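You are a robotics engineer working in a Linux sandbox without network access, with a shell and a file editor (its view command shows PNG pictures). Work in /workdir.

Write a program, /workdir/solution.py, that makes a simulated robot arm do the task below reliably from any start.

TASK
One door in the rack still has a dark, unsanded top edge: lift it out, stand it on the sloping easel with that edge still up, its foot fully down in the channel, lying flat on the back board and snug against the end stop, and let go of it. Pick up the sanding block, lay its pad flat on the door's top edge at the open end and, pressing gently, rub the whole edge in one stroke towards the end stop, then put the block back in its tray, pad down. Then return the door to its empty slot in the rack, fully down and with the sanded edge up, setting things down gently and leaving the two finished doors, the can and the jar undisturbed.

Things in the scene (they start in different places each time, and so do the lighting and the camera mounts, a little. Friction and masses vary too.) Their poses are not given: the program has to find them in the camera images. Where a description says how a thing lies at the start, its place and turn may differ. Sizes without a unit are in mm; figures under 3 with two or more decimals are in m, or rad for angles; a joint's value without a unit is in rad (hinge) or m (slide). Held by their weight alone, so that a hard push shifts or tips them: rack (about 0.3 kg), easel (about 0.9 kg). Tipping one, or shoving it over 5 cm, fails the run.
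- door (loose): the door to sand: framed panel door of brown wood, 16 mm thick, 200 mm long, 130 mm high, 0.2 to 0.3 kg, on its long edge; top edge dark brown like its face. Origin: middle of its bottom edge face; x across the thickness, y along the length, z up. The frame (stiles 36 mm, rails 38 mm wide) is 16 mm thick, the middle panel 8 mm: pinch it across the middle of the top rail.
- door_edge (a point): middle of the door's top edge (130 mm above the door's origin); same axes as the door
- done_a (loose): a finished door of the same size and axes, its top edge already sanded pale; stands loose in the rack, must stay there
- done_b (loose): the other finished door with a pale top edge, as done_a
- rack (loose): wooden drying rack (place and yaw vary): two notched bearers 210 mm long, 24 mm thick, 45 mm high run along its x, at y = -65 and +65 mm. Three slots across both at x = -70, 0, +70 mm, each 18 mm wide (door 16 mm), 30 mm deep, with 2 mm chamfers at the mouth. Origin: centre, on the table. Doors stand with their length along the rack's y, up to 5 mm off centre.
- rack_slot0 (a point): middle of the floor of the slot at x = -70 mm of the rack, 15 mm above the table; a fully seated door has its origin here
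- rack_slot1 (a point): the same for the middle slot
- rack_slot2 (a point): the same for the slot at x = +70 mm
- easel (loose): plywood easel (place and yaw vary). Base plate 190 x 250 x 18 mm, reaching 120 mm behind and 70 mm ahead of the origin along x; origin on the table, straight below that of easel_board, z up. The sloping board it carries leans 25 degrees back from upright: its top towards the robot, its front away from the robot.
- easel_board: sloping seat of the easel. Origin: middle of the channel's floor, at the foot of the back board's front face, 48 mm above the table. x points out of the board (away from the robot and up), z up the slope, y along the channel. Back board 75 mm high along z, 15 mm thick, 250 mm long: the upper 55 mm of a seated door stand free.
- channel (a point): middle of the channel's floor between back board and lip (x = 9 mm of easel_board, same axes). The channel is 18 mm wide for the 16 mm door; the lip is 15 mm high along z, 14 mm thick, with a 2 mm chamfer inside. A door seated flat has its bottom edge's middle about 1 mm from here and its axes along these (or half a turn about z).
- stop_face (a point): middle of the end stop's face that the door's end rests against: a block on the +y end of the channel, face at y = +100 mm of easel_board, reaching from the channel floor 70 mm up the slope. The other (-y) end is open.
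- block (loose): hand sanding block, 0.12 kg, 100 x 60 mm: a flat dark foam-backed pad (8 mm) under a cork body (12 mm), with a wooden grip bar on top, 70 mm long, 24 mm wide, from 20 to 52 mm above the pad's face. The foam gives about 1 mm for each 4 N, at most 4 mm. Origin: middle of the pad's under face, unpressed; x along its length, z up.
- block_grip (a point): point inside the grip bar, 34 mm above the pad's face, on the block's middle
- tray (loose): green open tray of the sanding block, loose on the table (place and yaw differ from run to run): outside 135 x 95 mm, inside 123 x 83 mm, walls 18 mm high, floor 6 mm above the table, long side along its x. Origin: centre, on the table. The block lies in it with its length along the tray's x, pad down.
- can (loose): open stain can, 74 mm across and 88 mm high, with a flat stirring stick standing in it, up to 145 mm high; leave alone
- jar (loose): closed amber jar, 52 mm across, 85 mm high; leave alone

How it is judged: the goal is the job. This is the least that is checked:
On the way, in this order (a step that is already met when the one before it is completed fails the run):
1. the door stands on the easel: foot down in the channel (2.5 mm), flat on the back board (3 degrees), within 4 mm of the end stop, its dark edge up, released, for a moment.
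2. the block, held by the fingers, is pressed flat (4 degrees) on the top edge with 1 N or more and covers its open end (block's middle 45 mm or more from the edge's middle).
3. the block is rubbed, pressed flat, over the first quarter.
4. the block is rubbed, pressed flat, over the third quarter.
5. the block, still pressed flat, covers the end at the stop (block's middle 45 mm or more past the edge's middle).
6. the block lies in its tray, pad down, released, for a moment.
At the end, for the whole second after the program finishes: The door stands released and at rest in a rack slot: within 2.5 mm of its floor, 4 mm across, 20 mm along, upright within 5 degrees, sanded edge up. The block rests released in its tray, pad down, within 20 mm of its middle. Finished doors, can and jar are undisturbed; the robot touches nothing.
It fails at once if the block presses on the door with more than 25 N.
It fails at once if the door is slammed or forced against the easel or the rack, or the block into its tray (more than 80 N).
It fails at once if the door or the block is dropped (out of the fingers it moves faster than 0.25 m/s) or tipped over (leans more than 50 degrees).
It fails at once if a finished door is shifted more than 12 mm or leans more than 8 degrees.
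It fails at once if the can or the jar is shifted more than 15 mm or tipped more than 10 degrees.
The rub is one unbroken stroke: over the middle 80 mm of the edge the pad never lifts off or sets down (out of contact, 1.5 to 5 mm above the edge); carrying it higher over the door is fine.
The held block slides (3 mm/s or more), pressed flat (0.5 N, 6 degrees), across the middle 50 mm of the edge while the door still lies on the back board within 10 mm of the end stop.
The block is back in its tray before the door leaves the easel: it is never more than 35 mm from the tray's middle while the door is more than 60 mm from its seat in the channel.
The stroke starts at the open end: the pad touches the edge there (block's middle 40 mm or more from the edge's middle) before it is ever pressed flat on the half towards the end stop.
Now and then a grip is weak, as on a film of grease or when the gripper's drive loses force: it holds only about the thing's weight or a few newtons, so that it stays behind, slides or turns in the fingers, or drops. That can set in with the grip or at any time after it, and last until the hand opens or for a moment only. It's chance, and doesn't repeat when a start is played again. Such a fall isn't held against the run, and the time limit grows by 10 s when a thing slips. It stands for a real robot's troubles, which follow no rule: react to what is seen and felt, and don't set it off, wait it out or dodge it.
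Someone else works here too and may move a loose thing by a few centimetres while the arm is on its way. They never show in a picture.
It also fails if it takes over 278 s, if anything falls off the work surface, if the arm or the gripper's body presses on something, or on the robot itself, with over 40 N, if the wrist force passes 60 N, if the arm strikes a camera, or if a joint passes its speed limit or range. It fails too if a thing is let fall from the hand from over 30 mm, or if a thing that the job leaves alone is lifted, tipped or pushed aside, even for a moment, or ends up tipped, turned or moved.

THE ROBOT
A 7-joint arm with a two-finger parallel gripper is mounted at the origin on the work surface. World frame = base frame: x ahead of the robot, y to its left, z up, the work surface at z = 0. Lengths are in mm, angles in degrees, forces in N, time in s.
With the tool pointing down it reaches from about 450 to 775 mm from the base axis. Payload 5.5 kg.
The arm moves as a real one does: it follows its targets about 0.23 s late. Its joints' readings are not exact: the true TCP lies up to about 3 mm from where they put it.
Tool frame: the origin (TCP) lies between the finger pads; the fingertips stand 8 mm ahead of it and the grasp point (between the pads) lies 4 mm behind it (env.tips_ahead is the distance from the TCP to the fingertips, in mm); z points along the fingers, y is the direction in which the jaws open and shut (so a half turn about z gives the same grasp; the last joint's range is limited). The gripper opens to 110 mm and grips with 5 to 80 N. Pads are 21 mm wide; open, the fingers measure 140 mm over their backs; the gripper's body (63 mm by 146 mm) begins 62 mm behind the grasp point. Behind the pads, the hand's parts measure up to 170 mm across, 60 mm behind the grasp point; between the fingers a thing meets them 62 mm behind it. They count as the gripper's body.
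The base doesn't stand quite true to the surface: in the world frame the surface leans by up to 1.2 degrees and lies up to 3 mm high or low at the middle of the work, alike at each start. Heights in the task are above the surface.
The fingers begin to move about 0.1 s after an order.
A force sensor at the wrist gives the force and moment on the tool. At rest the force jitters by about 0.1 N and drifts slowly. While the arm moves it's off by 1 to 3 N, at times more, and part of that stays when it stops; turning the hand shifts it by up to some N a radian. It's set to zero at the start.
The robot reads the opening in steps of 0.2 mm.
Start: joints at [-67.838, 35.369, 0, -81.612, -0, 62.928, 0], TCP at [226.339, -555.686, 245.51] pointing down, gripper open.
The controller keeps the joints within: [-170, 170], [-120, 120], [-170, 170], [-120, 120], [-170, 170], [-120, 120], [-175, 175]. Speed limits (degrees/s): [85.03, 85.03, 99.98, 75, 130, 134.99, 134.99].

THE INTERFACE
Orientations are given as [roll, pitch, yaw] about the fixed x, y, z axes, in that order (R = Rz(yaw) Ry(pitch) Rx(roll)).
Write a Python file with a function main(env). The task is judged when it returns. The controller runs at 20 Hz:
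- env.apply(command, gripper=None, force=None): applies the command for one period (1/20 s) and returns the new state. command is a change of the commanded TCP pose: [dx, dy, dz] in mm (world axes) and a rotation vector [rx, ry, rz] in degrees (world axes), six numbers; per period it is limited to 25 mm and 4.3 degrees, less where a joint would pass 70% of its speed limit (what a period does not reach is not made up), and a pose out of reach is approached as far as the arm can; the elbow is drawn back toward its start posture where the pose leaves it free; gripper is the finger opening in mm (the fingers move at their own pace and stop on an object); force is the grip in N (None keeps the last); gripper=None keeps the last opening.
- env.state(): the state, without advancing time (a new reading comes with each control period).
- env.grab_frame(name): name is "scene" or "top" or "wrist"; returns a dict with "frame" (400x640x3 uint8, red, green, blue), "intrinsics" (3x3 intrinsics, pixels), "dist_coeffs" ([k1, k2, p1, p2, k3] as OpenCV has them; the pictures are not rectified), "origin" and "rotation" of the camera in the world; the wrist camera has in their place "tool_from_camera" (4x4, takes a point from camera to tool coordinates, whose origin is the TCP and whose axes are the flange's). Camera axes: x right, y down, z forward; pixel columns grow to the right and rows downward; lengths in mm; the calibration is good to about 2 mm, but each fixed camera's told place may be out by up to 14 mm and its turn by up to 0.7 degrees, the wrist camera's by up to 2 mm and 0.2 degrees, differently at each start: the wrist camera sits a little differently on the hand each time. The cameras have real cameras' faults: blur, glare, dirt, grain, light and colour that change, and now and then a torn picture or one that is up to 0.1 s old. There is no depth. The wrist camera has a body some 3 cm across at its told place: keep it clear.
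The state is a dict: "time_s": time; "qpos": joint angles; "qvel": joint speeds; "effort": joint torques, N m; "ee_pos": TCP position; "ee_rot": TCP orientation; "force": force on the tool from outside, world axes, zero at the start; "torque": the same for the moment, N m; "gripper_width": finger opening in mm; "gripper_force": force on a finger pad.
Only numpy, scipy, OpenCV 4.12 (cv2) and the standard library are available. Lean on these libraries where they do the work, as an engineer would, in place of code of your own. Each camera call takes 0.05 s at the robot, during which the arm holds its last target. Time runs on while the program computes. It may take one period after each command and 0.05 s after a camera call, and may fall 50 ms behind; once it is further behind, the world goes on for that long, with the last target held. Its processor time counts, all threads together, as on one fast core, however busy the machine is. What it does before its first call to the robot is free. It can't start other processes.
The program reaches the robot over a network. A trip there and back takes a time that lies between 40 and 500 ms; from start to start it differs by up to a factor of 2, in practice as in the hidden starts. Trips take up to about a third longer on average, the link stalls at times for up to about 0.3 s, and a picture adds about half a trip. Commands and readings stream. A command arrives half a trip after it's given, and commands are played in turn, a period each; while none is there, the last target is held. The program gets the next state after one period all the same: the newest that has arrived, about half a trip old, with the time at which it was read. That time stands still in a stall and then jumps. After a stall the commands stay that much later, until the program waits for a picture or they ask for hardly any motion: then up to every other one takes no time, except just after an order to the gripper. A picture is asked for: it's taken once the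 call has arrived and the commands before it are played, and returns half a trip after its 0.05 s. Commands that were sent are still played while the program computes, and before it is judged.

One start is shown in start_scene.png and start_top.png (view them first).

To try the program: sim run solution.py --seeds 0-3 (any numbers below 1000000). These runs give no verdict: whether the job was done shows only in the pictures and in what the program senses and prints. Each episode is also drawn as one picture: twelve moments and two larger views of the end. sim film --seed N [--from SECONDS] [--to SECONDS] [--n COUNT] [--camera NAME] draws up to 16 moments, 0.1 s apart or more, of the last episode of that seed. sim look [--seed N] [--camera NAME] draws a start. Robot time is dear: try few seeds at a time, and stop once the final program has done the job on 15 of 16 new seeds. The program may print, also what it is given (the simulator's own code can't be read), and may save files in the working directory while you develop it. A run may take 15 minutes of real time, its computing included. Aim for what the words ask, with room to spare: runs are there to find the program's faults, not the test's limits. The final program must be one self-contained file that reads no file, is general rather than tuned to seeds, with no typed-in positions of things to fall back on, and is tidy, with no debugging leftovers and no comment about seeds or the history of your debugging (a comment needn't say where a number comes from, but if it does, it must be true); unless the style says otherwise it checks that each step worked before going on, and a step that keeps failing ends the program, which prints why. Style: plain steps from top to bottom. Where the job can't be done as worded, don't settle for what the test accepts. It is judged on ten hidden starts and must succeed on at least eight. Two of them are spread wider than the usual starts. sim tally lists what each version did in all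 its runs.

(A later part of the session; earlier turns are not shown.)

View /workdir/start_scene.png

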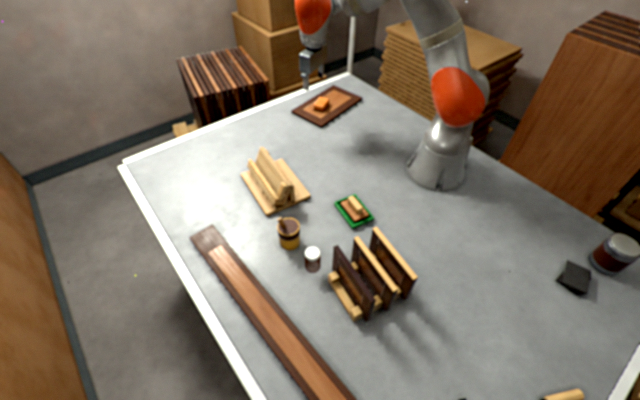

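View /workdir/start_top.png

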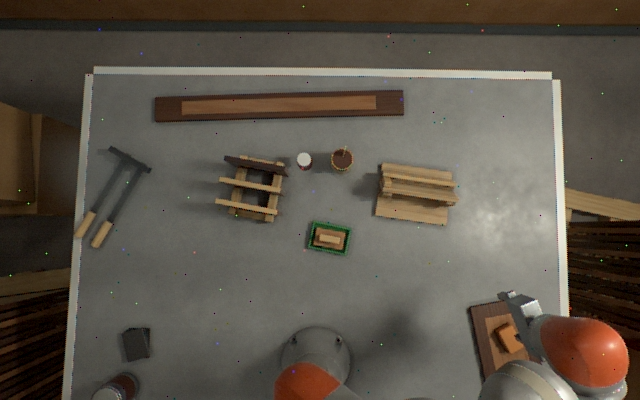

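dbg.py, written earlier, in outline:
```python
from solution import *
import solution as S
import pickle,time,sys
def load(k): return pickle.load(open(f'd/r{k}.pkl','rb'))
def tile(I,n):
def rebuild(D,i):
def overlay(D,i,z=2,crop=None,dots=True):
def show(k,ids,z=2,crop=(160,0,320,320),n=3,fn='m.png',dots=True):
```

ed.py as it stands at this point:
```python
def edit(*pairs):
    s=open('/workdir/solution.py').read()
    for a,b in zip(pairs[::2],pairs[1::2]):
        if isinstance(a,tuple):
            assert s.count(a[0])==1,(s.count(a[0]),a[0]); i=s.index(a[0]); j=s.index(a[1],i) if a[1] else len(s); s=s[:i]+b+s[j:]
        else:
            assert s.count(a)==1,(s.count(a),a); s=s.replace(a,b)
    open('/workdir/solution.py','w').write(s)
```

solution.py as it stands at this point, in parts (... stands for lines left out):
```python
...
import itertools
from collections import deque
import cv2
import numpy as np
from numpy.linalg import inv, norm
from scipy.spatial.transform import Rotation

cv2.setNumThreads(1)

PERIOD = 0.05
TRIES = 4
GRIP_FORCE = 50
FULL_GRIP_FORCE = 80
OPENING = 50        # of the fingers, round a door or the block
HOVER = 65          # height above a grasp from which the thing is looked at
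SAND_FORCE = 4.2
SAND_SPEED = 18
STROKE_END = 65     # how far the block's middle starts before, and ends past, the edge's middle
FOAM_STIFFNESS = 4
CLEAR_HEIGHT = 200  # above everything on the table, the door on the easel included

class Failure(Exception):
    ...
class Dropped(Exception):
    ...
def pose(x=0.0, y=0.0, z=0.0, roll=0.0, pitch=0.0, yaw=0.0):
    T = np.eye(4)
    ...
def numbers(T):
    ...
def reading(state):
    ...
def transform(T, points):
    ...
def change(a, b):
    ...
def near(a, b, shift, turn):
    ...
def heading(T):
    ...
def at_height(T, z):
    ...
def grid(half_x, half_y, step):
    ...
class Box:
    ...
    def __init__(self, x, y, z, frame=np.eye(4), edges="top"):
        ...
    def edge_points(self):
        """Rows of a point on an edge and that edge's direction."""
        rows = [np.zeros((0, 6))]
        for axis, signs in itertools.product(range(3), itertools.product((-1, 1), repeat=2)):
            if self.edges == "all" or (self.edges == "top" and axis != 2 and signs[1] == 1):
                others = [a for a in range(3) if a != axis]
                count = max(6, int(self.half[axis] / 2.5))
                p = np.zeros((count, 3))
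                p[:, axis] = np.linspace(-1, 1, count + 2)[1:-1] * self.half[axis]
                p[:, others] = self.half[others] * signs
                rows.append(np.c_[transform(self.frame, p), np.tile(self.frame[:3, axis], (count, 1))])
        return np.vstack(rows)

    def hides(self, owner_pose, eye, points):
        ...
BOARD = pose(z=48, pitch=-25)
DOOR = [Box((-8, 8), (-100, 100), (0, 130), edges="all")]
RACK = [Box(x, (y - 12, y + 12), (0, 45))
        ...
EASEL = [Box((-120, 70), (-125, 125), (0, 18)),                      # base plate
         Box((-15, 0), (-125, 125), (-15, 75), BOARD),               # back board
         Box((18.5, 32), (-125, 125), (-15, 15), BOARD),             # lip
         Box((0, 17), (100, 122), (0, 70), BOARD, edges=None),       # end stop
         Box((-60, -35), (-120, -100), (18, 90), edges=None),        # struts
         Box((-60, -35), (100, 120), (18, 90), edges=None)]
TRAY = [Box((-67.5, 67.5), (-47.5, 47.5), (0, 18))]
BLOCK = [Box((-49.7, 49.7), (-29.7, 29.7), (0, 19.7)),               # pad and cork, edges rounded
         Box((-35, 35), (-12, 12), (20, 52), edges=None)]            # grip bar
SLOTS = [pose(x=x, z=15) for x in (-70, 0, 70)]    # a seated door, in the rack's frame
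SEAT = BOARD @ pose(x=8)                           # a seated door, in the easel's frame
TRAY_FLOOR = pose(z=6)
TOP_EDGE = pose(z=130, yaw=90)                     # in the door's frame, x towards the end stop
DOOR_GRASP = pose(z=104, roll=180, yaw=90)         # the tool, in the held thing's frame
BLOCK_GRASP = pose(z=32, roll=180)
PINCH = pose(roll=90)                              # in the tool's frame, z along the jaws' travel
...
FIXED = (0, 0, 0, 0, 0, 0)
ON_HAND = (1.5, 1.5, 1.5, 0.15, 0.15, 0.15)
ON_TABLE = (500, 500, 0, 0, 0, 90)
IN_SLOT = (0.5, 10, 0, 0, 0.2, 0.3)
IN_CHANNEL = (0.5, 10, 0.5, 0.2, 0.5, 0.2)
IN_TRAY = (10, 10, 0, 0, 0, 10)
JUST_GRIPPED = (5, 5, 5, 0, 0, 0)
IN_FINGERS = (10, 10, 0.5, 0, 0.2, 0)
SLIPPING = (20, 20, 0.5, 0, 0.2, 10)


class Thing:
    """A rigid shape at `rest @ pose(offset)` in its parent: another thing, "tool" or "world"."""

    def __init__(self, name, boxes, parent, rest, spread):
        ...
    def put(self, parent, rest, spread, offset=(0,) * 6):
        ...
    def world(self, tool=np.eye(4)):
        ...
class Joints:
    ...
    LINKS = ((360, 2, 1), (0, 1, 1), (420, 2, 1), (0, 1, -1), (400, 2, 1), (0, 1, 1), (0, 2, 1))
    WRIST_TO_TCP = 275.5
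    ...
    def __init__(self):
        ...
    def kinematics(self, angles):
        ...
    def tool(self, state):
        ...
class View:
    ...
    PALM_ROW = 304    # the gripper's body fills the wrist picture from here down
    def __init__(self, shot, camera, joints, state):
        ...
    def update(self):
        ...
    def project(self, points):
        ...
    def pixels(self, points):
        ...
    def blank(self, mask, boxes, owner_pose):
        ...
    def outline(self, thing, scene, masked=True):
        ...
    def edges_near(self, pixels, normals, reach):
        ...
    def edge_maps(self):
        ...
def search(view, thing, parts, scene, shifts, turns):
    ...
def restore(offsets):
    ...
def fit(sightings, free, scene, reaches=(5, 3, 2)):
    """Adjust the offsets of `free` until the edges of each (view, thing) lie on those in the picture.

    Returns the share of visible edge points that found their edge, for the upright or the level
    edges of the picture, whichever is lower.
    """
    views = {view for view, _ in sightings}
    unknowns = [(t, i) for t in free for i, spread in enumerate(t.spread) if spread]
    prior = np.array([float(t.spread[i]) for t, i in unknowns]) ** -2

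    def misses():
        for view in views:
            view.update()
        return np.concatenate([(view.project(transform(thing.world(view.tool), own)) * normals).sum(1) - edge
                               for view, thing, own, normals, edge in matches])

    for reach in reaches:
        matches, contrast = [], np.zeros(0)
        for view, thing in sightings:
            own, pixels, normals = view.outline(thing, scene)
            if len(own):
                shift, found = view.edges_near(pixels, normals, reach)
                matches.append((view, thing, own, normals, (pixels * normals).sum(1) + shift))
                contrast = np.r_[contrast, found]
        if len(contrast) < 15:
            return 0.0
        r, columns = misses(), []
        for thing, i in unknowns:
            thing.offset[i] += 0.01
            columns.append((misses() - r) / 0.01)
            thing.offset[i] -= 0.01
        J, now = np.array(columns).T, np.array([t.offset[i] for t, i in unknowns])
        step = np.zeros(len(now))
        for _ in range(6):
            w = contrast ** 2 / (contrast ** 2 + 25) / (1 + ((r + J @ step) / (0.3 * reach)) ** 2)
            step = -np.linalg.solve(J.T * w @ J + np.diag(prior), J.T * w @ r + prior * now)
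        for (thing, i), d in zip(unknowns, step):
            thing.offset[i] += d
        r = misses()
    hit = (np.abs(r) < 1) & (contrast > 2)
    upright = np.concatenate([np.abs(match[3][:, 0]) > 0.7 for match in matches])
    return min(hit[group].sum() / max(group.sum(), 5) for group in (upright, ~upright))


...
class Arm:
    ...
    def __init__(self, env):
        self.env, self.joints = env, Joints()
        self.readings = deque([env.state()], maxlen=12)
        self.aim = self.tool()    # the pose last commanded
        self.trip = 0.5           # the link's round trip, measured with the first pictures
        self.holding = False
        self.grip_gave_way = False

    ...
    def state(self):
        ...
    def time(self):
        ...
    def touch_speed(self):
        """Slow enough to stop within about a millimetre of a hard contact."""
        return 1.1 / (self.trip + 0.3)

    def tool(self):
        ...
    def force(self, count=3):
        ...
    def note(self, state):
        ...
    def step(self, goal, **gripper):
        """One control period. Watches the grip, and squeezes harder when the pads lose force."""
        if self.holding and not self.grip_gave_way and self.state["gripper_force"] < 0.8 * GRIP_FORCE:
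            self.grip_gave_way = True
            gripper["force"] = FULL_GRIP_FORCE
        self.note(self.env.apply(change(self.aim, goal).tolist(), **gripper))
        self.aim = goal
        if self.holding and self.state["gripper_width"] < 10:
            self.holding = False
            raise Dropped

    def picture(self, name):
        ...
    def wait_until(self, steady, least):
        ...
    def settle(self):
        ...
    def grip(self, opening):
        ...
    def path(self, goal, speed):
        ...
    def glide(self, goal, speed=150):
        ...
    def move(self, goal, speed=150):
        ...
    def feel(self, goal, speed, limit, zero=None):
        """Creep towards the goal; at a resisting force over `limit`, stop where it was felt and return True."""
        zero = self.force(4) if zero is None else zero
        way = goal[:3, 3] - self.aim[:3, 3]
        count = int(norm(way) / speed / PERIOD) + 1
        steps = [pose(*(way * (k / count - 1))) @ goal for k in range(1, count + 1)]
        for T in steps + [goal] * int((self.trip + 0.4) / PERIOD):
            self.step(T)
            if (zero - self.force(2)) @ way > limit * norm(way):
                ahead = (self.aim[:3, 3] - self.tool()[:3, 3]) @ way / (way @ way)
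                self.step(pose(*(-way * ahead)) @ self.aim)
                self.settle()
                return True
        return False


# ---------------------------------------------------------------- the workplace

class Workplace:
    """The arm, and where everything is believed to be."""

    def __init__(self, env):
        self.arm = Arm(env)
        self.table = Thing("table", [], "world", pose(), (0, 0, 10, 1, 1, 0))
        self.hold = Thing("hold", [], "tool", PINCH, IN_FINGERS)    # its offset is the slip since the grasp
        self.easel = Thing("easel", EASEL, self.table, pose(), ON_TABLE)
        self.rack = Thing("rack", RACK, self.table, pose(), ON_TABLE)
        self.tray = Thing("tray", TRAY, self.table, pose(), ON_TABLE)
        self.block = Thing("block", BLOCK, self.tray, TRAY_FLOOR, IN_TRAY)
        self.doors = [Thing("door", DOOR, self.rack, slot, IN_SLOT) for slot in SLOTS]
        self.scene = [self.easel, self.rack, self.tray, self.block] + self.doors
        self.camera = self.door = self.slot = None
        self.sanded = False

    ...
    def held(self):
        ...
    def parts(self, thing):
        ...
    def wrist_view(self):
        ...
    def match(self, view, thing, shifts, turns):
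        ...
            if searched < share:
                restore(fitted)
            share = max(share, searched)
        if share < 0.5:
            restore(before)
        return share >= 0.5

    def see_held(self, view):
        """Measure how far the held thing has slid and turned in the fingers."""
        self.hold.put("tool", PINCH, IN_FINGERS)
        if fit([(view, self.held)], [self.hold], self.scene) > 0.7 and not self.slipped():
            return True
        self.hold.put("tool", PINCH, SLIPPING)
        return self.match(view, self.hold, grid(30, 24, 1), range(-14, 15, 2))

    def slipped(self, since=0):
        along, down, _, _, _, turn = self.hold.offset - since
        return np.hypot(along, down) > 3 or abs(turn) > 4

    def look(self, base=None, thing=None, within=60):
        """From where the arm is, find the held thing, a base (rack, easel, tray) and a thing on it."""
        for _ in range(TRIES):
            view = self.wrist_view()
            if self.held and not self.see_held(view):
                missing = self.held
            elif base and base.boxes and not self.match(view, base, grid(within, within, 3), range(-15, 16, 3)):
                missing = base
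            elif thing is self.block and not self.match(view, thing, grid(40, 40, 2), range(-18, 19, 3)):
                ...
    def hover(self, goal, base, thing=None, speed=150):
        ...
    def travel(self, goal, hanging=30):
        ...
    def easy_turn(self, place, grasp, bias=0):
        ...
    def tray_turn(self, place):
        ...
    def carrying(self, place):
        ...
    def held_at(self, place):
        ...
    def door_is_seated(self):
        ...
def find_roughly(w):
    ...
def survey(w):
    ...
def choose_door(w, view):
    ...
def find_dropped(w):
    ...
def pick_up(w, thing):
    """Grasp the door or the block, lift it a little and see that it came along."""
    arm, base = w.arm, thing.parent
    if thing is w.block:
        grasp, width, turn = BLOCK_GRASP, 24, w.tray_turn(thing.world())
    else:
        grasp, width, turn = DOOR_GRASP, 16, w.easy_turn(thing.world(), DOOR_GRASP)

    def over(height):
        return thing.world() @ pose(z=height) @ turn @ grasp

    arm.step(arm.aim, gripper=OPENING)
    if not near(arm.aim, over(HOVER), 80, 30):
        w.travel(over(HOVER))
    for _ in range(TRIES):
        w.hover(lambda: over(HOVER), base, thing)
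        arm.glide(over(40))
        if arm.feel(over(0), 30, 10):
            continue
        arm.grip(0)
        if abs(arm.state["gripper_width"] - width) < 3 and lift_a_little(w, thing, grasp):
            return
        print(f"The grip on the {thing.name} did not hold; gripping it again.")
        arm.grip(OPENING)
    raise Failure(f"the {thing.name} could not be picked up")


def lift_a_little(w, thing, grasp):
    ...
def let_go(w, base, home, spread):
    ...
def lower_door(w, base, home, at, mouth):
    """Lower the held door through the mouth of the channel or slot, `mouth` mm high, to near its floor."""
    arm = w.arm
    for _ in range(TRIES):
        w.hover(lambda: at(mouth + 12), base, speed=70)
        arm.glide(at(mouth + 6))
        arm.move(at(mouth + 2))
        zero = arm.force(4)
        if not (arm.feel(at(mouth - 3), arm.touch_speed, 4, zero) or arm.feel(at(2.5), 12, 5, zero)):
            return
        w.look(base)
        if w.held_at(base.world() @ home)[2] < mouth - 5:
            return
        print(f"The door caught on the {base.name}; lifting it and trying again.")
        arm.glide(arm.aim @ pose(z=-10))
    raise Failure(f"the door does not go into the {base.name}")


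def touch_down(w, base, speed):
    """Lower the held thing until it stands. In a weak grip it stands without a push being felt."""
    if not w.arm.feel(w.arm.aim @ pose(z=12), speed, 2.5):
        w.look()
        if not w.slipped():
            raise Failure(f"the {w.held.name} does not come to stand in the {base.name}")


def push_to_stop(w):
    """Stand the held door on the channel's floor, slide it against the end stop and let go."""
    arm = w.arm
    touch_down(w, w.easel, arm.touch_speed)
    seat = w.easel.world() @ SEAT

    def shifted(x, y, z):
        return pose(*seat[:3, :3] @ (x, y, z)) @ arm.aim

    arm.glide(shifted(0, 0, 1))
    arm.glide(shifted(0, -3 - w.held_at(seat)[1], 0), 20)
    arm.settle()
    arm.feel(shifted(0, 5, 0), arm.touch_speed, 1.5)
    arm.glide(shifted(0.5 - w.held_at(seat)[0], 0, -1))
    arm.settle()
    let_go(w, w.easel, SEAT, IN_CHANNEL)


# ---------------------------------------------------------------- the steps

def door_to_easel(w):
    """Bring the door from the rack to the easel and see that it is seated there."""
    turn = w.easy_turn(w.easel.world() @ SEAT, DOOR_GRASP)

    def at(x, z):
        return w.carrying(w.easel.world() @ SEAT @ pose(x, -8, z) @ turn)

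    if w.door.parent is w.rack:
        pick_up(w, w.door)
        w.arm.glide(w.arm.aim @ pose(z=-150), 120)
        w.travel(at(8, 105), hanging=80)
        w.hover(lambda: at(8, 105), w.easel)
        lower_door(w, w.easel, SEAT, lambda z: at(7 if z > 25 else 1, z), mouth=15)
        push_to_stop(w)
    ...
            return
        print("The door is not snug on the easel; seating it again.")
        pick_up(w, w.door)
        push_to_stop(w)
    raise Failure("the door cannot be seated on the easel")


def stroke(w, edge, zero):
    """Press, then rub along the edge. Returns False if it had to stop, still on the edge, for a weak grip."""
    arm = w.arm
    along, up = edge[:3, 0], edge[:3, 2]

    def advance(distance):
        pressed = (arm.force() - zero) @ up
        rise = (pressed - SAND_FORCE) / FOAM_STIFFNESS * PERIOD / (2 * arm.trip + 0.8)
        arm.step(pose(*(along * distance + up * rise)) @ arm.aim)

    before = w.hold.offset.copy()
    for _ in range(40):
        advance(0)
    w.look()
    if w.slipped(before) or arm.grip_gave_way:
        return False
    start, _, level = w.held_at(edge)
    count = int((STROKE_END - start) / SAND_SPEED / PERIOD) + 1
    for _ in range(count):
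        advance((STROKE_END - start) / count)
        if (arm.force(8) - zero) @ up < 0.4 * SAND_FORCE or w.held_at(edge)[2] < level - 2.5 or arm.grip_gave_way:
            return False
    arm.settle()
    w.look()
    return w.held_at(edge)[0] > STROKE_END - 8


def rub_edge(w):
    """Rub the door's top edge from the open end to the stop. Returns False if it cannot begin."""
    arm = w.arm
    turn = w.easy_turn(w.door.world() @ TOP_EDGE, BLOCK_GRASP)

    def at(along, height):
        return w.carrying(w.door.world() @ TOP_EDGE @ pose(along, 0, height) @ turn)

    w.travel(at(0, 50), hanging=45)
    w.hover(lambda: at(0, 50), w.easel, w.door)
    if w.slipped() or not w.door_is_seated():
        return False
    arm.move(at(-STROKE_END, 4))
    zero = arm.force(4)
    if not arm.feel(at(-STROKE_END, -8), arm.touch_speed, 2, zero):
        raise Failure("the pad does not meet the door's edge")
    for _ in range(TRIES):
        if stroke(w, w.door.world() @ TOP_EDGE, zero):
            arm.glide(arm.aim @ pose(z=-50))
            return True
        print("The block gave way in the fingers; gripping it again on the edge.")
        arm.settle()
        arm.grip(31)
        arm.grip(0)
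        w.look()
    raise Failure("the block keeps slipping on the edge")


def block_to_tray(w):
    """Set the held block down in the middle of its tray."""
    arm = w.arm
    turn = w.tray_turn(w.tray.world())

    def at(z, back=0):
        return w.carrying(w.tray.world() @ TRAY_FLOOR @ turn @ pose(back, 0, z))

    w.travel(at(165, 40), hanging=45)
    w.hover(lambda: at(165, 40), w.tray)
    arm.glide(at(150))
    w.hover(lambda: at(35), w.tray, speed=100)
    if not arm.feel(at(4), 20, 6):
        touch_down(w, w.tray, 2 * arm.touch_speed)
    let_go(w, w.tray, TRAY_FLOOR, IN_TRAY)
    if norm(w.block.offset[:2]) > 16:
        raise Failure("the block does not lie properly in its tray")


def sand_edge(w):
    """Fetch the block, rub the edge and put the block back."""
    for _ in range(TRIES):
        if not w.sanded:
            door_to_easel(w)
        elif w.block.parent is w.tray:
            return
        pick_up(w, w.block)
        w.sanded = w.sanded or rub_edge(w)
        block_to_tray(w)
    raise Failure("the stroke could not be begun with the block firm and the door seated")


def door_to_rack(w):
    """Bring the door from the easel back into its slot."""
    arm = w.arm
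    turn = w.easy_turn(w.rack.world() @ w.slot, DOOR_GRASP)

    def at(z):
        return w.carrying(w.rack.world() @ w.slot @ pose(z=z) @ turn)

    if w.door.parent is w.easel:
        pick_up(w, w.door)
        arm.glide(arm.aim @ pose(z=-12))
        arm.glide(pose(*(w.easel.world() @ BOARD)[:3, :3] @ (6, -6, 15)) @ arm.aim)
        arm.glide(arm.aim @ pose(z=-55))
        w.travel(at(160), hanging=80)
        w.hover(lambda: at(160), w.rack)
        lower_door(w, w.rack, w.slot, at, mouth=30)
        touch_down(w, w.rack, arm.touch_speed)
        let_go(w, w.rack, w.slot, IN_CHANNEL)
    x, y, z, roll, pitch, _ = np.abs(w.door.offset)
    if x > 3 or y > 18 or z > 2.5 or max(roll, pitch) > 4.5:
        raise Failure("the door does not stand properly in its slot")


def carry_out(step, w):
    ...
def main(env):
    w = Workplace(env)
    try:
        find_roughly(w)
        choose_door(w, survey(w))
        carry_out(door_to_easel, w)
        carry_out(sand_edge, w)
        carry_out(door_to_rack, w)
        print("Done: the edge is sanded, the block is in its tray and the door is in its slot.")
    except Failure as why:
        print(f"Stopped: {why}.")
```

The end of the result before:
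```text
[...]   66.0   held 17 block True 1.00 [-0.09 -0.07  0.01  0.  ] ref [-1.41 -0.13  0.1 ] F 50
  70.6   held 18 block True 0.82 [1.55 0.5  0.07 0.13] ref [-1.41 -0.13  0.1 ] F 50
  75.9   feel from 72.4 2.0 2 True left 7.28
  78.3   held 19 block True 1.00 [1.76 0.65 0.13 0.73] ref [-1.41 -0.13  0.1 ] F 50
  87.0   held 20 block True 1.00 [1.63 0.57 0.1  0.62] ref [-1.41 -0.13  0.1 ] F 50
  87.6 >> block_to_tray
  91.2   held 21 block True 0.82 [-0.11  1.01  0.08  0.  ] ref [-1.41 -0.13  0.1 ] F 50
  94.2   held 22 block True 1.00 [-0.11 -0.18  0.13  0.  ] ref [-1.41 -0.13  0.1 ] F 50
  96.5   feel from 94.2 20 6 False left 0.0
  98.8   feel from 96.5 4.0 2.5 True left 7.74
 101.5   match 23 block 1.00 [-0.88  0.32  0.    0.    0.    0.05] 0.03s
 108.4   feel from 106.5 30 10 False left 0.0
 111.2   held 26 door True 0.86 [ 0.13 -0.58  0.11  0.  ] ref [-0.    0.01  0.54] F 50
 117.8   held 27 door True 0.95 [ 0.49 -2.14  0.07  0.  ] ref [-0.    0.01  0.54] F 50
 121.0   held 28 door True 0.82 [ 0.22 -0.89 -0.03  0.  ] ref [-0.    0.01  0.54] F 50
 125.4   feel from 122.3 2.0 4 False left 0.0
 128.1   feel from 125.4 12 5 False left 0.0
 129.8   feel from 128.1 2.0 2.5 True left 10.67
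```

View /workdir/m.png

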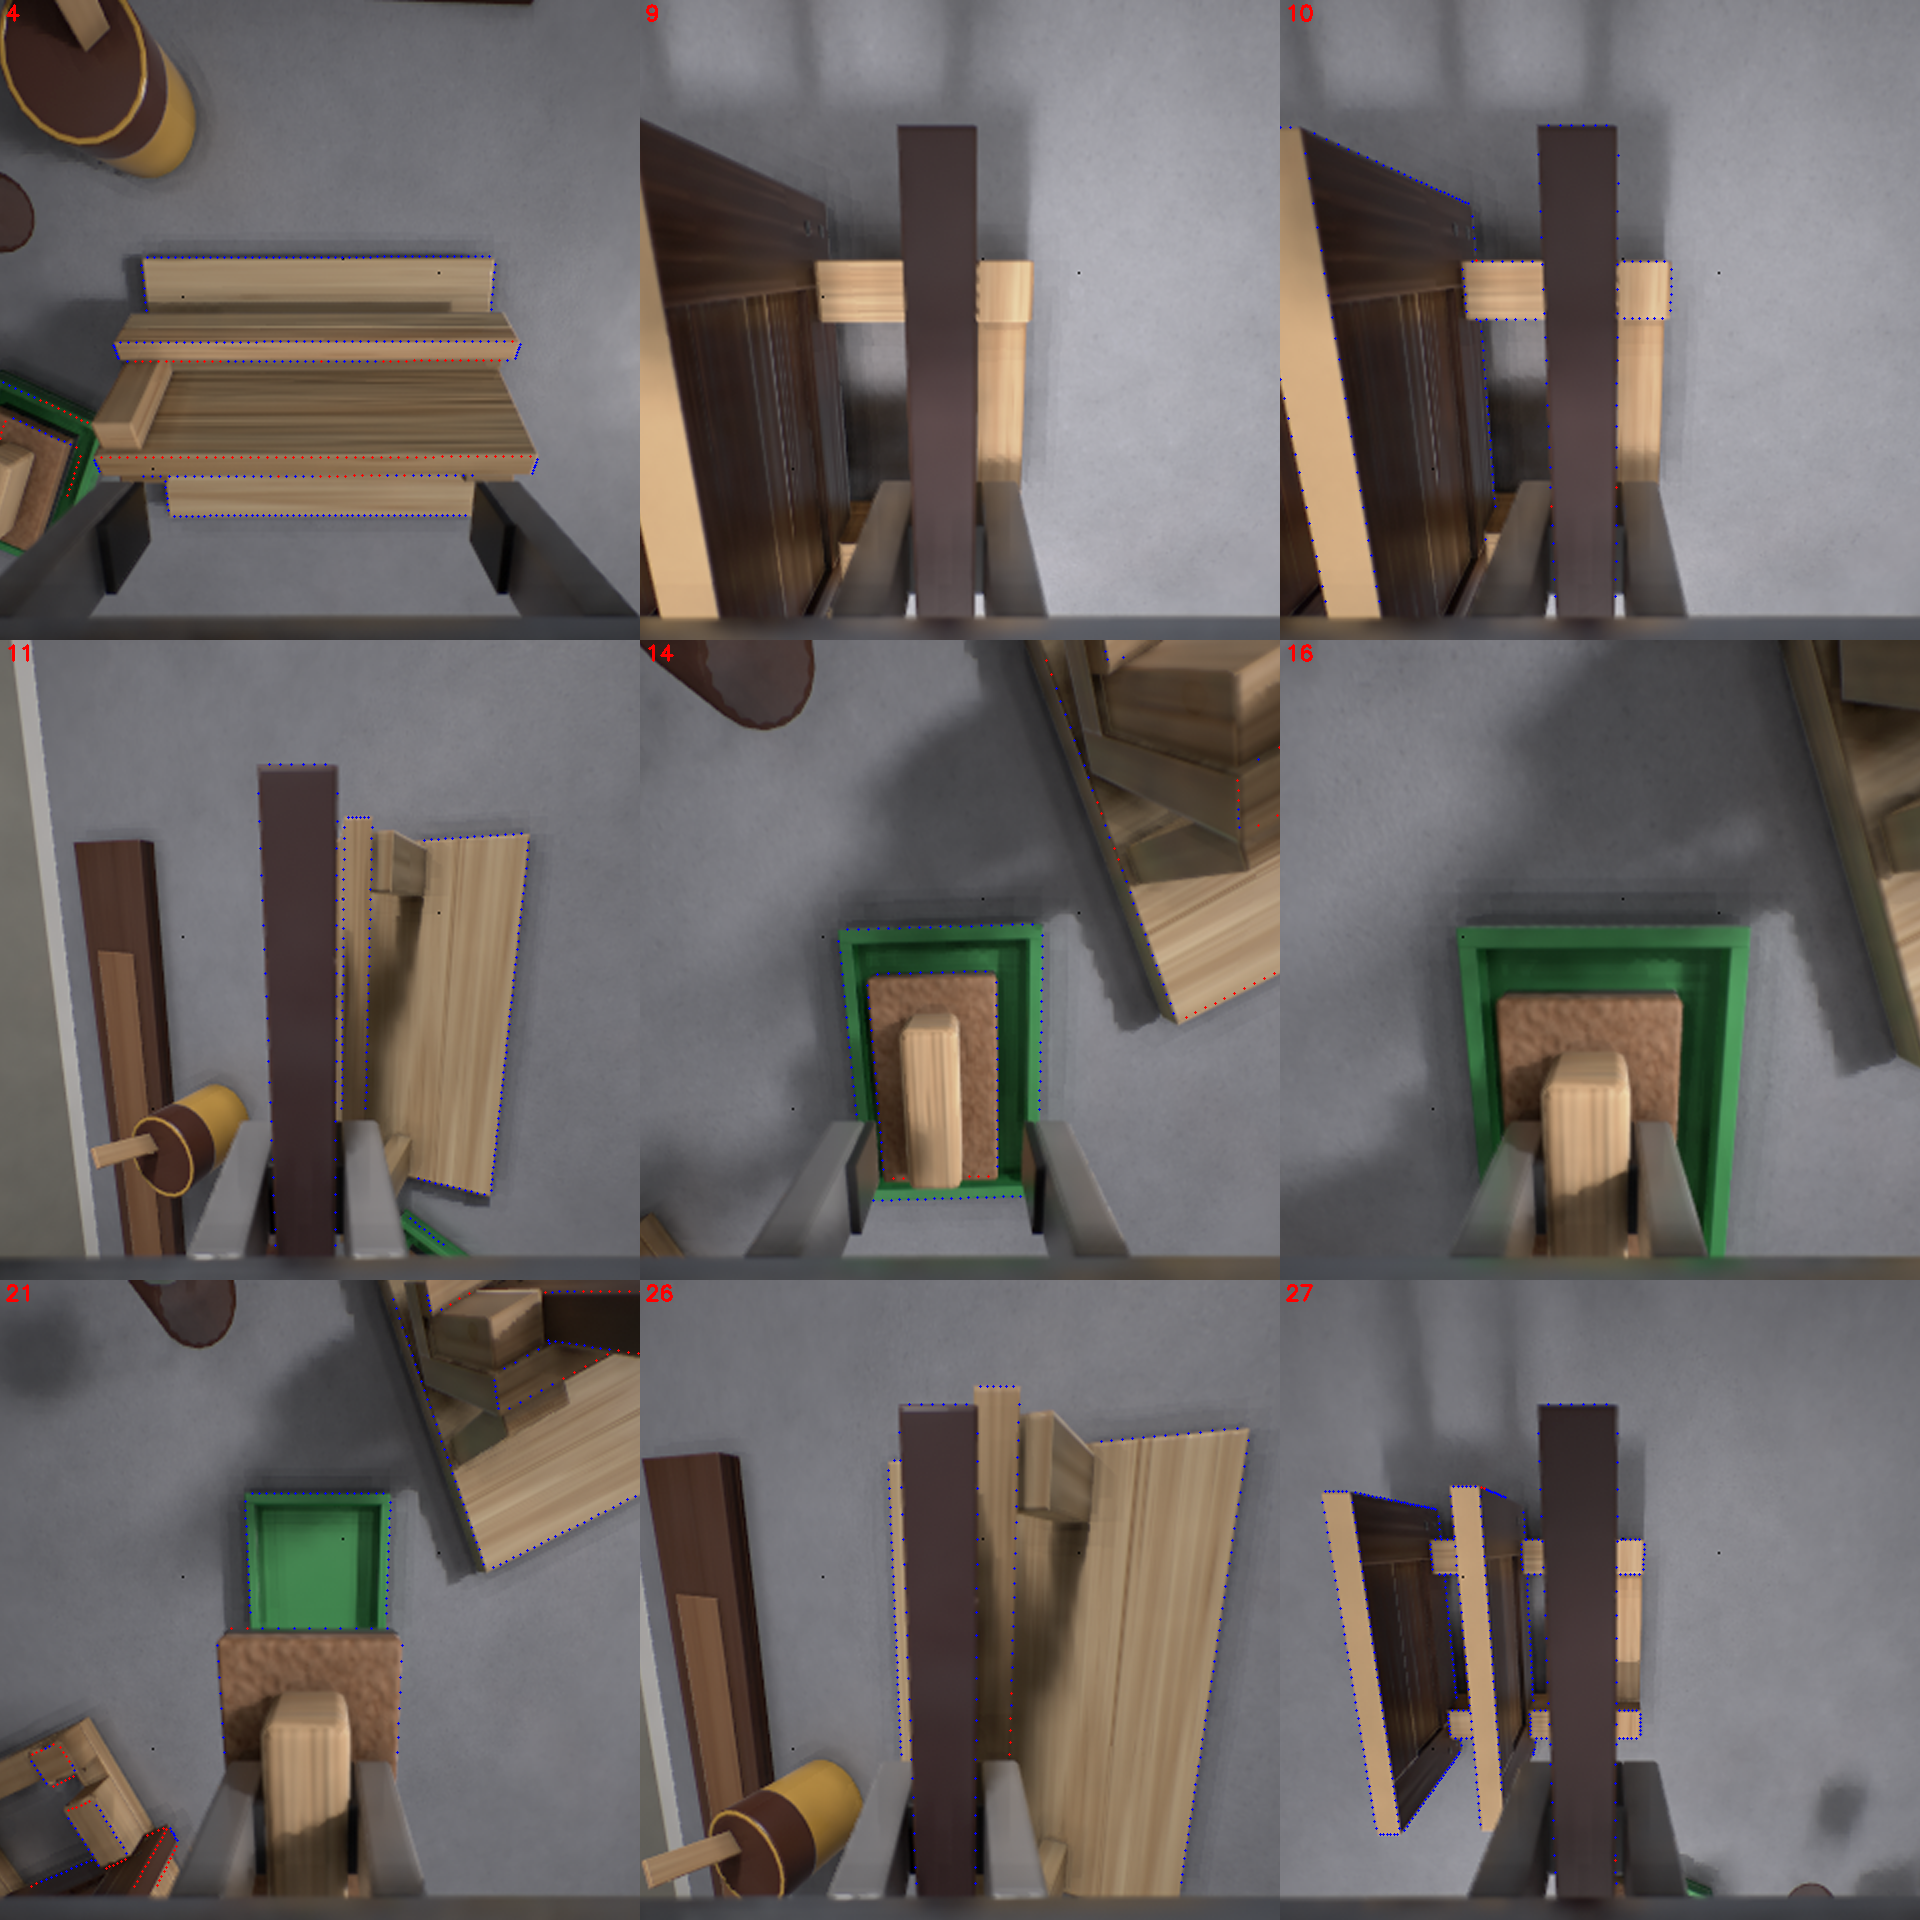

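```bash
cd /workdir; python3 -c "
from dbg import *
trace(6,113.4,117,2)
D=load(6)
E=[s for s in D['snaps'] if s[0]==11][-1][2][0][1]
for st,a,k in D['log']:
    if k and 113<st['time_s']<117: print(st['time_s'],k)
    if 40.3<st['time_s']<40.6: print(st['time_s'],transform(inv(E@BOARD),st['ee_pos']),norm(st['ee_pos']-E[:3,3]))
D=load(3);E=[s for s in D['snaps'] if s[0]==3][-1][2][0][1]
for st,a,k in D['log']:
    if 4.2<st['time_s']<4.4: print(st['time_s'],transform(inv(E@BOARD),st['ee_pos']),norm(st['ee_pos']-E[:3,3]))
D=load(5)
F=[(st['time_s'],st['force']) for st,a,k in D['log']]
i=np.argmax([norm(f) for t,f in F]);print(F[i])
"
```

```text
113.42 [0. 0. 0.] [0. 0. 0.] [ 0.22 -0.15 -0.25] [0.6 0.  0. ] 50.0 0.0
113.52 [0. 0. 0.] [ 0.   -0.03  0.34] [ 0.05 -0.22  0.06] [0.6 0.  0. ] 50.0 0.0
113.63 [0. 0. 0.] [ 0.03 -0.    0.51] [ 0.07 -0.3   0.1 ] [ 0.6   0.01 -0.  ] 50.0 0.0
113.72 [0. 0. 0.] [-0.02  0.07  0.53] [ 0.17 -0.33 -0.07] [0.61 0.01 0.01] 50.0 0.0
113.81 [0. 0. 0.] [-0.01  0.01  0.6 ] [ 0.16 -0.22 -0.05] [0.6  0.01 0.  ] 50.0 0.0
113.92 [0. 0. 0.] [0.   0.02 0.6 ] [ 0.19 -0.19  0.04] [ 0.6 -0.  -0. ] 30.0 0.0
114.03 [0. 0. 0.] [0.   0.08 0.59] [0.14 0.27 0.29] [0.48 0.01 0.04] 15.9 50.0
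114.12 [0. 0. 0.] [-0.02  0.07  0.61] [0.21 0.35 0.22] [0.48 0.01 0.04] 15.9 50.0
114.74 [0. 0. 0.] [0.05 0.04 0.61] [ 0.33 -0.05 -0.57] [0.47 0.05 0.05] 15.9 16.5
114.83 [-0.38  0.   -1.26] [-0.01  0.08  0.59] [ 0.28 -0.07 -0.67] [0.47 0.04 0.06] 15.9 16.5
114.92 [-1.25  0.   -4.17] [-0.02  0.07  0.58] [ 0.34 -0.03 -0.48] [0.47 0.04 0.05] 15.9 16.5
115.04 [-2.22  0.   -7.41] [-0.02  0.07  0.58] [ 0.4  -0.05 -0.44] [0.47 0.03 0.06] 15.9 16.5
115.12 [-2.9   0.   -9.66] [-0.01  0.04  0.49] [0.52 0.5  1.55] [0.37 0.05 0.04] 15.9 16.5
115.24 [ -3.   0. -10.] [-0.27 -0.   -0.45] [0.15 0.4  1.8 ] [0.39 0.07 0.05] 15.9 16.5
115.33 [ -3.   0. -10.] [-0.81  0.03 -2.19] [0.4  0.57 1.61] [0.4  0.08 0.05] 15.9 16.5
115.43 [ -3.   0. -10.] [-1.51  0.08 -4.59] [0.41 0.35 1.18] [0.42 0.07 0.04] 15.9 16.5
115.54 [ -3.   0. -10.] [-2.24  0.05 -6.93] [0.28 0.28 1.24] [0.44 0.07 0.05] 15.9 16.5
115.63 [ -3.   0. -10.] [-2.64  0.04 -8.15] [0.08 0.27 1.13] [0.43 0.06 0.05] 15.9 16.5
115.73 [ -3.   0. -10.] [-2.79  0.06 -8.82] [0.14 0.25 1.25] [0.4  0.06 0.05] 15.9 16.5
115.84 [ -3.   0. -10.] [-2.92  0.09 -9.14] [0.07 0.12 1.37] [0.39 0.06 0.05] 15.9 16.5
115.94 [ -3.   0. -10.] [-2.96  0.12 -9.3 ] [0.06 0.47 1.4 ] [0.33 0.05 0.05] 15.9 16.5
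116.78 [ -3.   0. -10.] [-2.97  0.08 -9.37] [-0.03  0.58  1.24] [0.33 0.06 0.05] 15.9 16.5
116.88 [-2.85  0.   -9.9 ] [-2.99  0.1  -9.37] [0.2  0.59 1.34] [0.33 0.06 0.05] 15.9 16.5
116.97 [-2.69  0.   -9.8 ] [-2.98  0.09 -9.38] [0.12 0.53 1.35] [0.33 0.05 0.05] 15.9 16.5
40.325 [ 17.57  -7.72 174.96] 221.8490258868446
40.3833 [ 17.51  -7.75 169.39] 216.3600048210903
40.3833 [ 17.51  -7.75 169.39] 216.3600048210903
40.4667 [ 17.38  -7.74 161.45] 208.52989675346683
40.525 [ 17.29  -7.78 156.13] 203.2875631860529
40.5667 [ 17.25  -7.82 152.52] 199.7350006070885
113.475 {'gripper': 0, 'force': 50}
114.7417 {'force': 80}
4.225 [ -72.74 -134.53  245.71] 323.25173748151695
4.275 [ -64.86 -127.26  241.85] 315.6070207488418
4.3333 [ -55.87 -118.92  237.44] 307.13970906676764
4.3833 [ -48.4  -112.02  233.78] 300.37238502696994
(42.4, array([-9.58,  2.95, 21.27]))
```

```bash
cd /workdir; python3 - <<'E'
from ed import edit
edit(
'FULL_GRIP_FORCE = 80\n','',
'HOVER = 65 ','HOVER = 55 ',
'OPENING = 50 ','OPENING = 56 ',
'count = max(6, int(self.half[axis] / 2.5))','count = max(12, int(self.half[axis] / 2.5))',
'IN_FINGERS = (10, 10, 0.5, 0, 0.2, 0)','IN_FINGERS = (0, 10, 0.5, 0, 0.2, 0)',
'hit = (np.abs(r) < 1) &','hit = (np.abs(r) < 1.4) &',
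'max(group.sum(), 5)','max(group.sum(), 8)',
'return 1.1 / (self.trip','return 0.9 / (self.trip',
('        """One control period. Watches','            self.holding = False\n            raise'),'''        """One control period, with an eye on the grip."""
        self.note(self.env.apply(change(self.aim, goal).tolist(), **gripper))
        self.aim = goal
        if self.holding and self.state["gripper_force"] < 0.7 * GRIP_FORCE:
            self.grip_gave_way = True
        if self.holding and self.state["gripper_width"] < 10:
''',
'''                return True
        return False

''','''                return True
        return False

    def descend(self, at, tight, end):
        """Lower to at(end), creeping past the height `tight` where it could catch. False if it did."""
        self.move(at(tight + 2), 60)
        zero = self.force(4)
        return not (self.feel(at(tight - 2.5), self.touch_speed, 4, zero) or self.feel(at(end), 15, 6, zero))

''',
'\n        self.sanded = False','',
('    def see_held','    def look('),'''    def see_held(self, view):
        """Measure how far the held thing has slid and turned in the fingers."""
        self.hold.put("tool", PINCH, IN_FINGERS)
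        if fit([(view, self.held)], [self.hold], self.scene) > 0.8 and abs(self.hold.offset[1]) < 2:
            return True
        self.hold.put("tool", PINCH, SLIPPING)
        seen = self.match(view, self.hold, grid(30, 30, 1), range(-14, 15, 2))
        if not self.slipped():
            self.hold.offset[:] = 0    # too little to tell from the picture's own error
        return seen

    def slipped(self, since=0):
        along, down, _, _, _, turn = self.hold.offset - since
        return abs(along) > 4 or abs(down) > (3 if self.held is self.door else 4.5) or abs(turn) > 4

''',
('    if thing is w.block:\n        grasp, width','    def over('),'''    if thing is w.block:
        grasp, width, depth, turn = BLOCK_GRASP, 24, 28, w.tray_turn(thing.world())
    else:
        grasp, width, depth, turn = DOOR_GRASP, 16, 34, w.easy_turn(thing.world(), DOOR_GRASP)

''',
('        arm.glide(over(40))','        arm.grip(0)'),'''        if not arm.descend(over, tight=depth, end=0):
            print(f"A finger caught on the way down to the {thing.name}; looking again.")
            arm.glide(arm.aim @ pose(z=-20))
            continue
        arm.settle()
        w.look(base, thing)
        if not near(arm.aim, over(0), 4, 4):
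            print(f"The {thing.name} has been moved; lining up again.")
            arm.glide(arm.aim @ pose(z=-HOVER))
            continue
''',
('        w.hover(lambda: at(mouth + 12)','            return\n        w.look(base)'),'''        w.hover(lambda: at(mouth + 11), base, speed=70)
        arm.glide(at(mouth + 6))
        if arm.descend(at, tight=mouth, end=2.5):
''',
'arm.glide(shifted(0.5 - w.held_at(seat)[0], 0, -1))','arm.glide(shifted(0.5 - w.held_at(seat)[0], 0.8, -1))',
('    def at(x, z):','        push_to_stop(w)\n    for'),'''    def at(x, y, z):
        return w.carrying(w.easel.world() @ SEAT @ pose(x, y, z) @ turn)

    if w.door.parent is w.rack:
        pick_up(w, w.door)
        w.arm.glide(w.arm.aim @ pose(z=-150), 120)
        w.travel(at(30, -35, 100), hanging=80)
        w.hover(lambda: at(30, -35, 100), w.easel)    # comes down well clear of board and stop
        w.hover(lambda: at(30, -35, 30), w.easel, speed=70)
        lower_door(w, w.easel, SEAT, lambda z: at(6 if z > 25 else 1, -8, z), mouth=15)
''',
('def stroke(','def rub_edge'),'''def stroke(w, zero, level):
    """Press, then rub to the end. Returns False if it had to stop, still on the edge, for a weak grip.

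    `level` is the height over the edge at which the block is expected to bear on it.
    """
    arm, edge = w.arm, w.door.world() @ TOP_EDGE
    along, up = edge[:3, 0], edge[:3, 2]

    def advance(distance):
        pressed = (arm.force() - zero) @ up
        rise = (pressed - SAND_FORCE) / FOAM_STIFFNESS * PERIOD / (2 * arm.trip + 0.8)
        arm.step(pose(*(along * distance + up * rise)) @ arm.aim)

    def gives_way():
        light = (arm.force(8) - zero) @ up < 0.4 * SAND_FORCE
        return light or w.held_at(edge)[2] < level - 3 or arm.grip_gave_way

    for _ in range(40):
        advance(0)
    if gives_way():
        return False
    start, _, level = w.held_at(edge)
    count = int(abs(STROKE_END - start) / SAND_SPEED / PERIOD) + 1
    for _ in range(count):
        advance((STROKE_END - start) / count)
        if gives_way():
            return False
    arm.settle()
    w.match(w.look(), w.easel, grid(6, 45, 3), [0])
    return w.held_at(w.door.world() @ TOP_EDGE)[0] > STROKE_END - 10


''',
('    arm.move(at(-STROKE_END, 4))','def block_to_tray'),'''    w.hover(lambda: at(-STROKE_END, 20), w.easel, speed=100)
    arm.move(at(-STROKE_END, 4))
    zero, level = arm.force(4), -1
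    if not arm.feel(at(-STROKE_END, -8), 1.3 * arm.touch_speed, 2, zero):
        raise Failure("the pad does not meet the door's edge")
    for _ in range(TRIES):
        if stroke(w, zero, level):
            arm.glide(arm.aim @ pose(z=-50))
            return True
        print("The block gave way in the fingers; gripping it again on the edge.")
        arm.settle()
        arm.grip(31)
        arm.grip(0)
        w.look()
        level = w.held_at(w.door.world() @ TOP_EDGE)[2]
    raise Failure("the block keeps slipping on the edge")


''',
('def block_to_tray','def door_to_rack'),'''def block_to_tray(w):
    """Set the block down in the middle of its tray."""
    arm = w.arm
    if w.block.parent is w.tray:
        return
    if not w.held:
        pick_up(w, w.block)
    turn = w.tray_turn(w.tray.world())

    def at(z, back=0):
        return w.carrying(w.tray.world() @ TRAY_FLOOR @ turn @ pose(back, 0, z))

    w.travel(at(165, 40), hanging=45)
    w.hover(lambda: at(165, 40), w.tray)    # from here the block does not hide the tray
    arm.glide(at(150))
    for _ in range(TRIES):
        w.hover(lambda: at(25), w.tray, speed=100)
        if arm.descend(at, tight=12, end=3):
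            break
        print("The block caught on the tray's rim; lifting it and trying again.")
        arm.glide(arm.aim @ pose(z=-12))
    else:
        raise Failure("the block does not go into its tray")
    touch_down(w, w.tray, 2 * arm.touch_speed)
    let_go(w, w.tray, TRAY_FLOOR, IN_TRAY)
    if norm(w.block.offset[:2]) > 16:
        raise Failure("the block does not lie properly in its tray")


def sand_edge(w):
    """Fetch the block and rub the edge; a slipped block or an unseated door is put right first."""
    for _ in range(TRIES):
        door_to_easel(w)
        pick_up(w, w.block)
        if rub_edge(w):
            return
        print("The block has slipped or the door has shifted; putting the block back to start afresh.")
        block_to_tray(w)
    raise Failure("the stroke cannot be begun with the block firm and the door seated")


''',
'        carry_out(door_to_rack, w)','        carry_out(block_to_tray, w)\n        carry_out(door_to_rack, w)',
)
E
cat > force.py <<'E'

# development only: provoke the re-grip on the edge
_adv=Arm.step; _n=[0]
_st=stroke
def stroke(w,*a):
    _n[0]+=1
    if _n[0]==1:
        t0=w.arm.time
        def step(s,goal,**k):
            _adv(s,goal,**k)
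            if s.time>t0+5: s.grip_gave_way=True
        Arm.step=step
    r=_st(w,*a); Arm.step=_adv; return r
E
cat solution.py wrap.py > dev.py; cat solution.py wrap.py force.py > dev2.py;  sim run dev2.py --seeds 5;  sim run dev.py --seeds 6-8; cat d/r7.txt
```

```text
seed 5: ran (177.95 s, 4.77 s of it while the program computed)
  peaks (forces smoothed over 0.04 s; joint_speed as a share of its limit): {'wrist_N': 15.53, 'joint_speed': 0.52}
  printed:
    The grip on the door did not hold; gripping it again.
    The grip on the block did not hold; gripping it again.
    The block gave way in the fingers; gripping it again on the edge.
    The block caught on the tray's rim; lifting it and trying again.
    The block caught on the tray's rim; lifting it and trying again.
    The block caught on the tray's rim; lifting it and trying again.
    The block caught on the tray's rim; lifting it and trying again.
    Stopped: the block does not go into its tray.
    log 7
seed 5 drawn, picture: /workdir/pics/film_10_5.png
1 run
seed 6: ran (150.54 s, 3.58 s of it while the program computed)
  peaks (forces smoothed over 0.04 s; joint_speed as a share of its limit): {'wrist_N': 14.29, 'joint_speed': 0.55}
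  printed:
    Done: the edge is sanded, the block is in its tray and the door is in its slot.
    log 8
seed 7: ran (189.44 s, 4.0 s of it while the program computed)
  peaks (forces smoothed over 0.04 s; joint_speed as a share of its limit): {'wrist_N': 12.75, 'joint_speed': 0.61}
  printed:
    The grip on the block did not hold; gripping it again.
    Done: the edge is sanded, the block is in its tray and the door is in its slot.
    log 10
seed 8: ran (180.52 s, 3.61 s of it while the program computed)
  peaks (forces smoothed over 0.04 s; joint_speed as a share of its limit): {'wrist_N': 20.03, 'joint_speed': 0.52}; upsets: ['easel was moved 16 mm at 42.2 s']
  printed:
    The grip on the door did not hold; gripping it again.
    Done: the edge is sanded, the block is in its tray and the door is in its slot.
    log 9
seed 6 drawn, picture: /workdir/pics/film_13_6.png
seed 7 drawn, picture: /workdir/pics/film_13_7.png
seed 8 drawn, picture: /workdir/pics/film_13_8.png
3 run
   0.0 >> find_roughly
   0.9 >> survey
   5.2   match 3 easel 0.95 [ 8.28 -6.11  2.39] 2.35s
   8.6   match 4 easel 0.97 [2.66 1.46 0.06] 0.07s
  11.5   match 5 easel 0.99 [0.09 2.48 0.03] 0.04s
  17.2   match 6 rack 0.84 [2.36 7.73 0.44] 2.84s
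  20.6   match 7 rack 0.93 [-1.08  2.96 -0.05] 0.23s
  20.6 cam [-1.16  0.09  0.71 -0.17 -0.01 -0.04] joints [ 0.   -0.05 -0.05 -0.07 -0.2   0.15 -0.05] table [ 0.    0.    6.38 -0.27  0.95  0.  ] trip 0.18886666666666663 easel [ 526.32 -396.35    2.59] rack [447.11 342.44  -5.45] tray [547.93 -64.   -66.  ]
  20.6 >> pick_up
  23.8   match 8 rack 0.98 [-0.33  0.38  0.02] 0.19s
  23.8   match 8 door 1.00 [ 0.22 -2.22  0.    0.    0.08  0.01] 0.05s
  28.1   feel from 25.0 1.8 4 False left 0.0
  30.7   feel from 28.1 15 6 False left 0.0
  31.6   match 9 rack 0.95 [0.17 0.11 0.05] 0.22s
  31.6   match 9 door 1.00 [ 0.13 -2.32  0.    0.    0.05  0.03] 0.05s
  34.2   match 11 hold 1.00 [ 0.19  2.88  0.03  0.    0.01 -0.28] 0.05s
  34.2   held 11 door True 1.00 [0. 0. 0. 0.] ref [-0.08  0.38  1.56] F 50
  38.7   feel from 34.2 1.8 3 True left 4.4
  41.2   match 12 rack 0.96 [ 0.04  0.04 -0.11] 0.20s
  41.2   match 12 door 0.89 [-0.03 -2.41  0.    0.   -0.01  0.07] 1.28s
  45.8   feel from 42.6 1.8 4 False left 0.0
  48.4   feel from 45.8 15 6 False left 0.0
  49.2   match 13 rack 0.97 [-0.04 -0.09  0.1 ] 0.16s
  49.2   match 13 door 1.00 [ 0.02 -2.38  0.    0.    0.01  0.02] 0.04s
  51.8   held 15 door True 1.00 [ 0.   -0.06 -0.03  0.  ] ref [-0.13  0.35  1.71] F 50
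  60.5   held 16 door True 1.00 [ 0.   -0.22  0.09  0.  ] ref [-0.13  0.35  1.71] F 50
  60.5   match 16 easel 0.94 [0.12 0.12 0.05] 0.06s
  62.8   held 17 door True 1.00 [ 0.   -0.14  0.05  0.  ] ref [-0.13  0.35  1.71] F 50
  62.8   match 17 easel 0.90 [ 0.06 -0.31 -0.03] 0.05s
  62.8 >> lower_door
  64.5   held 18 door True 0.89 [0.   0.03 0.06 0.  ] ref [-0.13  0.35  1.71] F 50
  64.5   match 18 easel 0.93 [-0.12 -0.16 -0.04] 0.04s
  68.7   feel from 65.7 1.8 4 False left 0.0
  69.9   feel from 68.7 15 6 False left 0.0
  69.9 >> push_to_stop
  72.2   feel from 69.9 1.8 2.5 True left 9.65
  75.9   feel from 73.2 1.8 1.5 True left 2.12
  76.5 >> let_go
  79.1   match 19 easel 0.98 [ 0.24  0.83 -0.05] 0.12s
  79.1   match 19 door 1.00 [-0.05 -0.78 -0.08  0.01 -0.11 -0.03] 0.06s
  79.1 >> pick_up
  84.2   match 20 tray 0.98 [ 0.64 -3.58  2.88] 0.04s
  84.2   match 20 block 0.67 [-4.51  1.99  0.    0.    0.   -1.89] 0.46s
  88.7   feel from 85.7 1.8 4 False left 0.0
  90.9   feel from 88.7 15 6 False left 0.0
  91.8   match 21 tray 1.00 [ 0.04 -0.2  -0.12] 0.05s
  91.8   match 21 block 1.00 [-3.79  1.9   0.    0.    0.   -1.79] 0.05s
  94.3   held 23 block True 1.00 [ 0.   -0.06  0.01  0.  ] ref [-1.03  0.34  0.5 ] F 28
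 101.0   feel from 94.3 1.8 3 True left 0.46
 103.6   match 24 tray 1.00 [-0.17  0.05  0.1 ] 0.03s
 103.6   match 24 block 0.67 [-4.8  1.9  0.   0.   0.  -1.9] 0.64s
 108.2   feel from 105.0 1.8 4 False left 0.0
 110.5   feel from 108.2 15 6 False left 0.0
 111.3   match 25 tray 1.00 [ 0.11 -0.11 -0.06] 0.04s
 111.3   match 25 block 1.00 [-3.91  1.81  0.    0.    0.   -1.84] 0.04s
 113.8   held 27 block True 1.00 [ 0. -0. -0.  0.] ref [-1.13  0.3   0.66] F 50
 113.8 >> rub_edge
 118.7   held 28 block True 0.92 [0.   0.84 0.84 0.  ] ref [-1.13  0.3   0.66] F 50
 118.7   match 28 easel 0.99 [-0.64  0.27  0.14] 0.10s
 118.7   match 28 door 1.00 [ 0.01 -1.13 -0.03  0.01  0.03 -0.  ] 0.06s
 120.7   match 29 hold 0.94 [ 1.47  6.71 -0.23  0.    0.   -0.05] 0.04s
 120.7   held 29 block True 0.94 [ 1.47  6.71 -0.23 -0.05] ref [-1.13  0.3   0.66] F 50
 120.7   match 29 easel 0.86 [ 0.56 -0.65 -0.01] 0.61s
 125.1   feel from 122.0 2.4 2 True left 7.08
 125.1 >> stroke
 129.2   match 30 hold 1.00 [ 1.02  6.53 -0.12  0.   -0.   -0.85] 0.04s
 129.2   held 30 block True 1.00 [ 1.02  6.53 -0.12 -0.85] ref [-1.13  0.3   0.66] F 50
 129.2 >> stroke
 139.7   match 31 hold 1.00 [ 1.05  6.65 -0.13  0.   -0.   -0.54] 0.05s
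 139.7   held 31 block True 1.00 [ 1.05  6.65 -0.13 -0.54] ref [-1.13  0.3   0.66] F 50
 139.7   match 31 easel 0.99 [-0.38  1.08 -0.1 ] 0.07s
 140.2 >> block_to_tray
 144.1   match 32 hold 0.83 [-0.39  5.99  0.13  0.    0.   -0.92] 0.63s
 144.1   held 32 block True 0.83 [-0.39  5.99  0.13 -0.92] ref [-1.13  0.3   0.66] F 50
 144.1   match 32 tray 1.00 [-0.1   0.38 -0.07] 0.03s
 147.5   match 33 hold 1.00 [-1.08  2.26 -0.05  0.    0.   -3.07] 0.04s
 147.5   held 33 block True 1.00 [0. 0. 0. 0.] ref [-1.13  0.3   0.66] F 50
 147.5   match 33 tray 1.00 [ 0.22 -0.36  0.07] 0.04s
 148.8   match 34 hold 1.00 [-1.15  0.18 -0.51  0.   -0.05 -0.44] 0.04s
 148.8   held 34 block True 1.00 [0. 0. 0. 0.] ref [-1.13  0.3   0.66] F 50
 148.8   match 34 tray 1.00 [-0.03  0.02 -0.01] 0.04s
 152.9   feel from 149.9 1.8 4 False left 0.0
 154.4   feel from 152.9 15 6 True left 0.63
 156.0   match 35 hold 0.92 [-1.15  0.15 -0.53  0.   -0.05 -0.2 ] 0.04s
 156.0   held 35 block True 0.92 [0. 0. 0. 0.] ref [-1.13  0.3   0.66] F 50
 156.0   match 35 tray 1.00 [ 0.05 -0.07  0.01] 0.04s
 160.3   feel from 157.1 1.8 4 False left 0.0
 161.7   feel from 160.3 15 6 True left 0.59
 163.3   match 36 hold 0.92 [-1.23 -0.24 -0.56  0.   -0.05 -0.51] 0.05s
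 163.3   held 36 block True 0.92 [0. 0. 0. 0.] ref [-1.13  0.3   0.66] F 50
 163.3   match 36 tray 1.00 [0.1  0.07 0.02] 0.04s
 167.6   feel from 164.4 1.8 4 False left 0.0
 169.0   feel from 167.6 15 6 True left 0.59
 170.6   match 37 hold 0.92 [-1.25 -0.21 -0.54  0.   -0.05 -0.68] 0.03s
 170.6   held 37 block True 0.92 [0. 0. 0. 0.] ref [-1.13  0.3   0.66] F 50
 170.6   match 37 tray 1.00 [ 0.06 -0.02 -0.01] 0.02s
 174.8   feel from 171.7 1.8 4 False left 0.0
 176.2   feel from 174.8 15 6 True left 0.63
```

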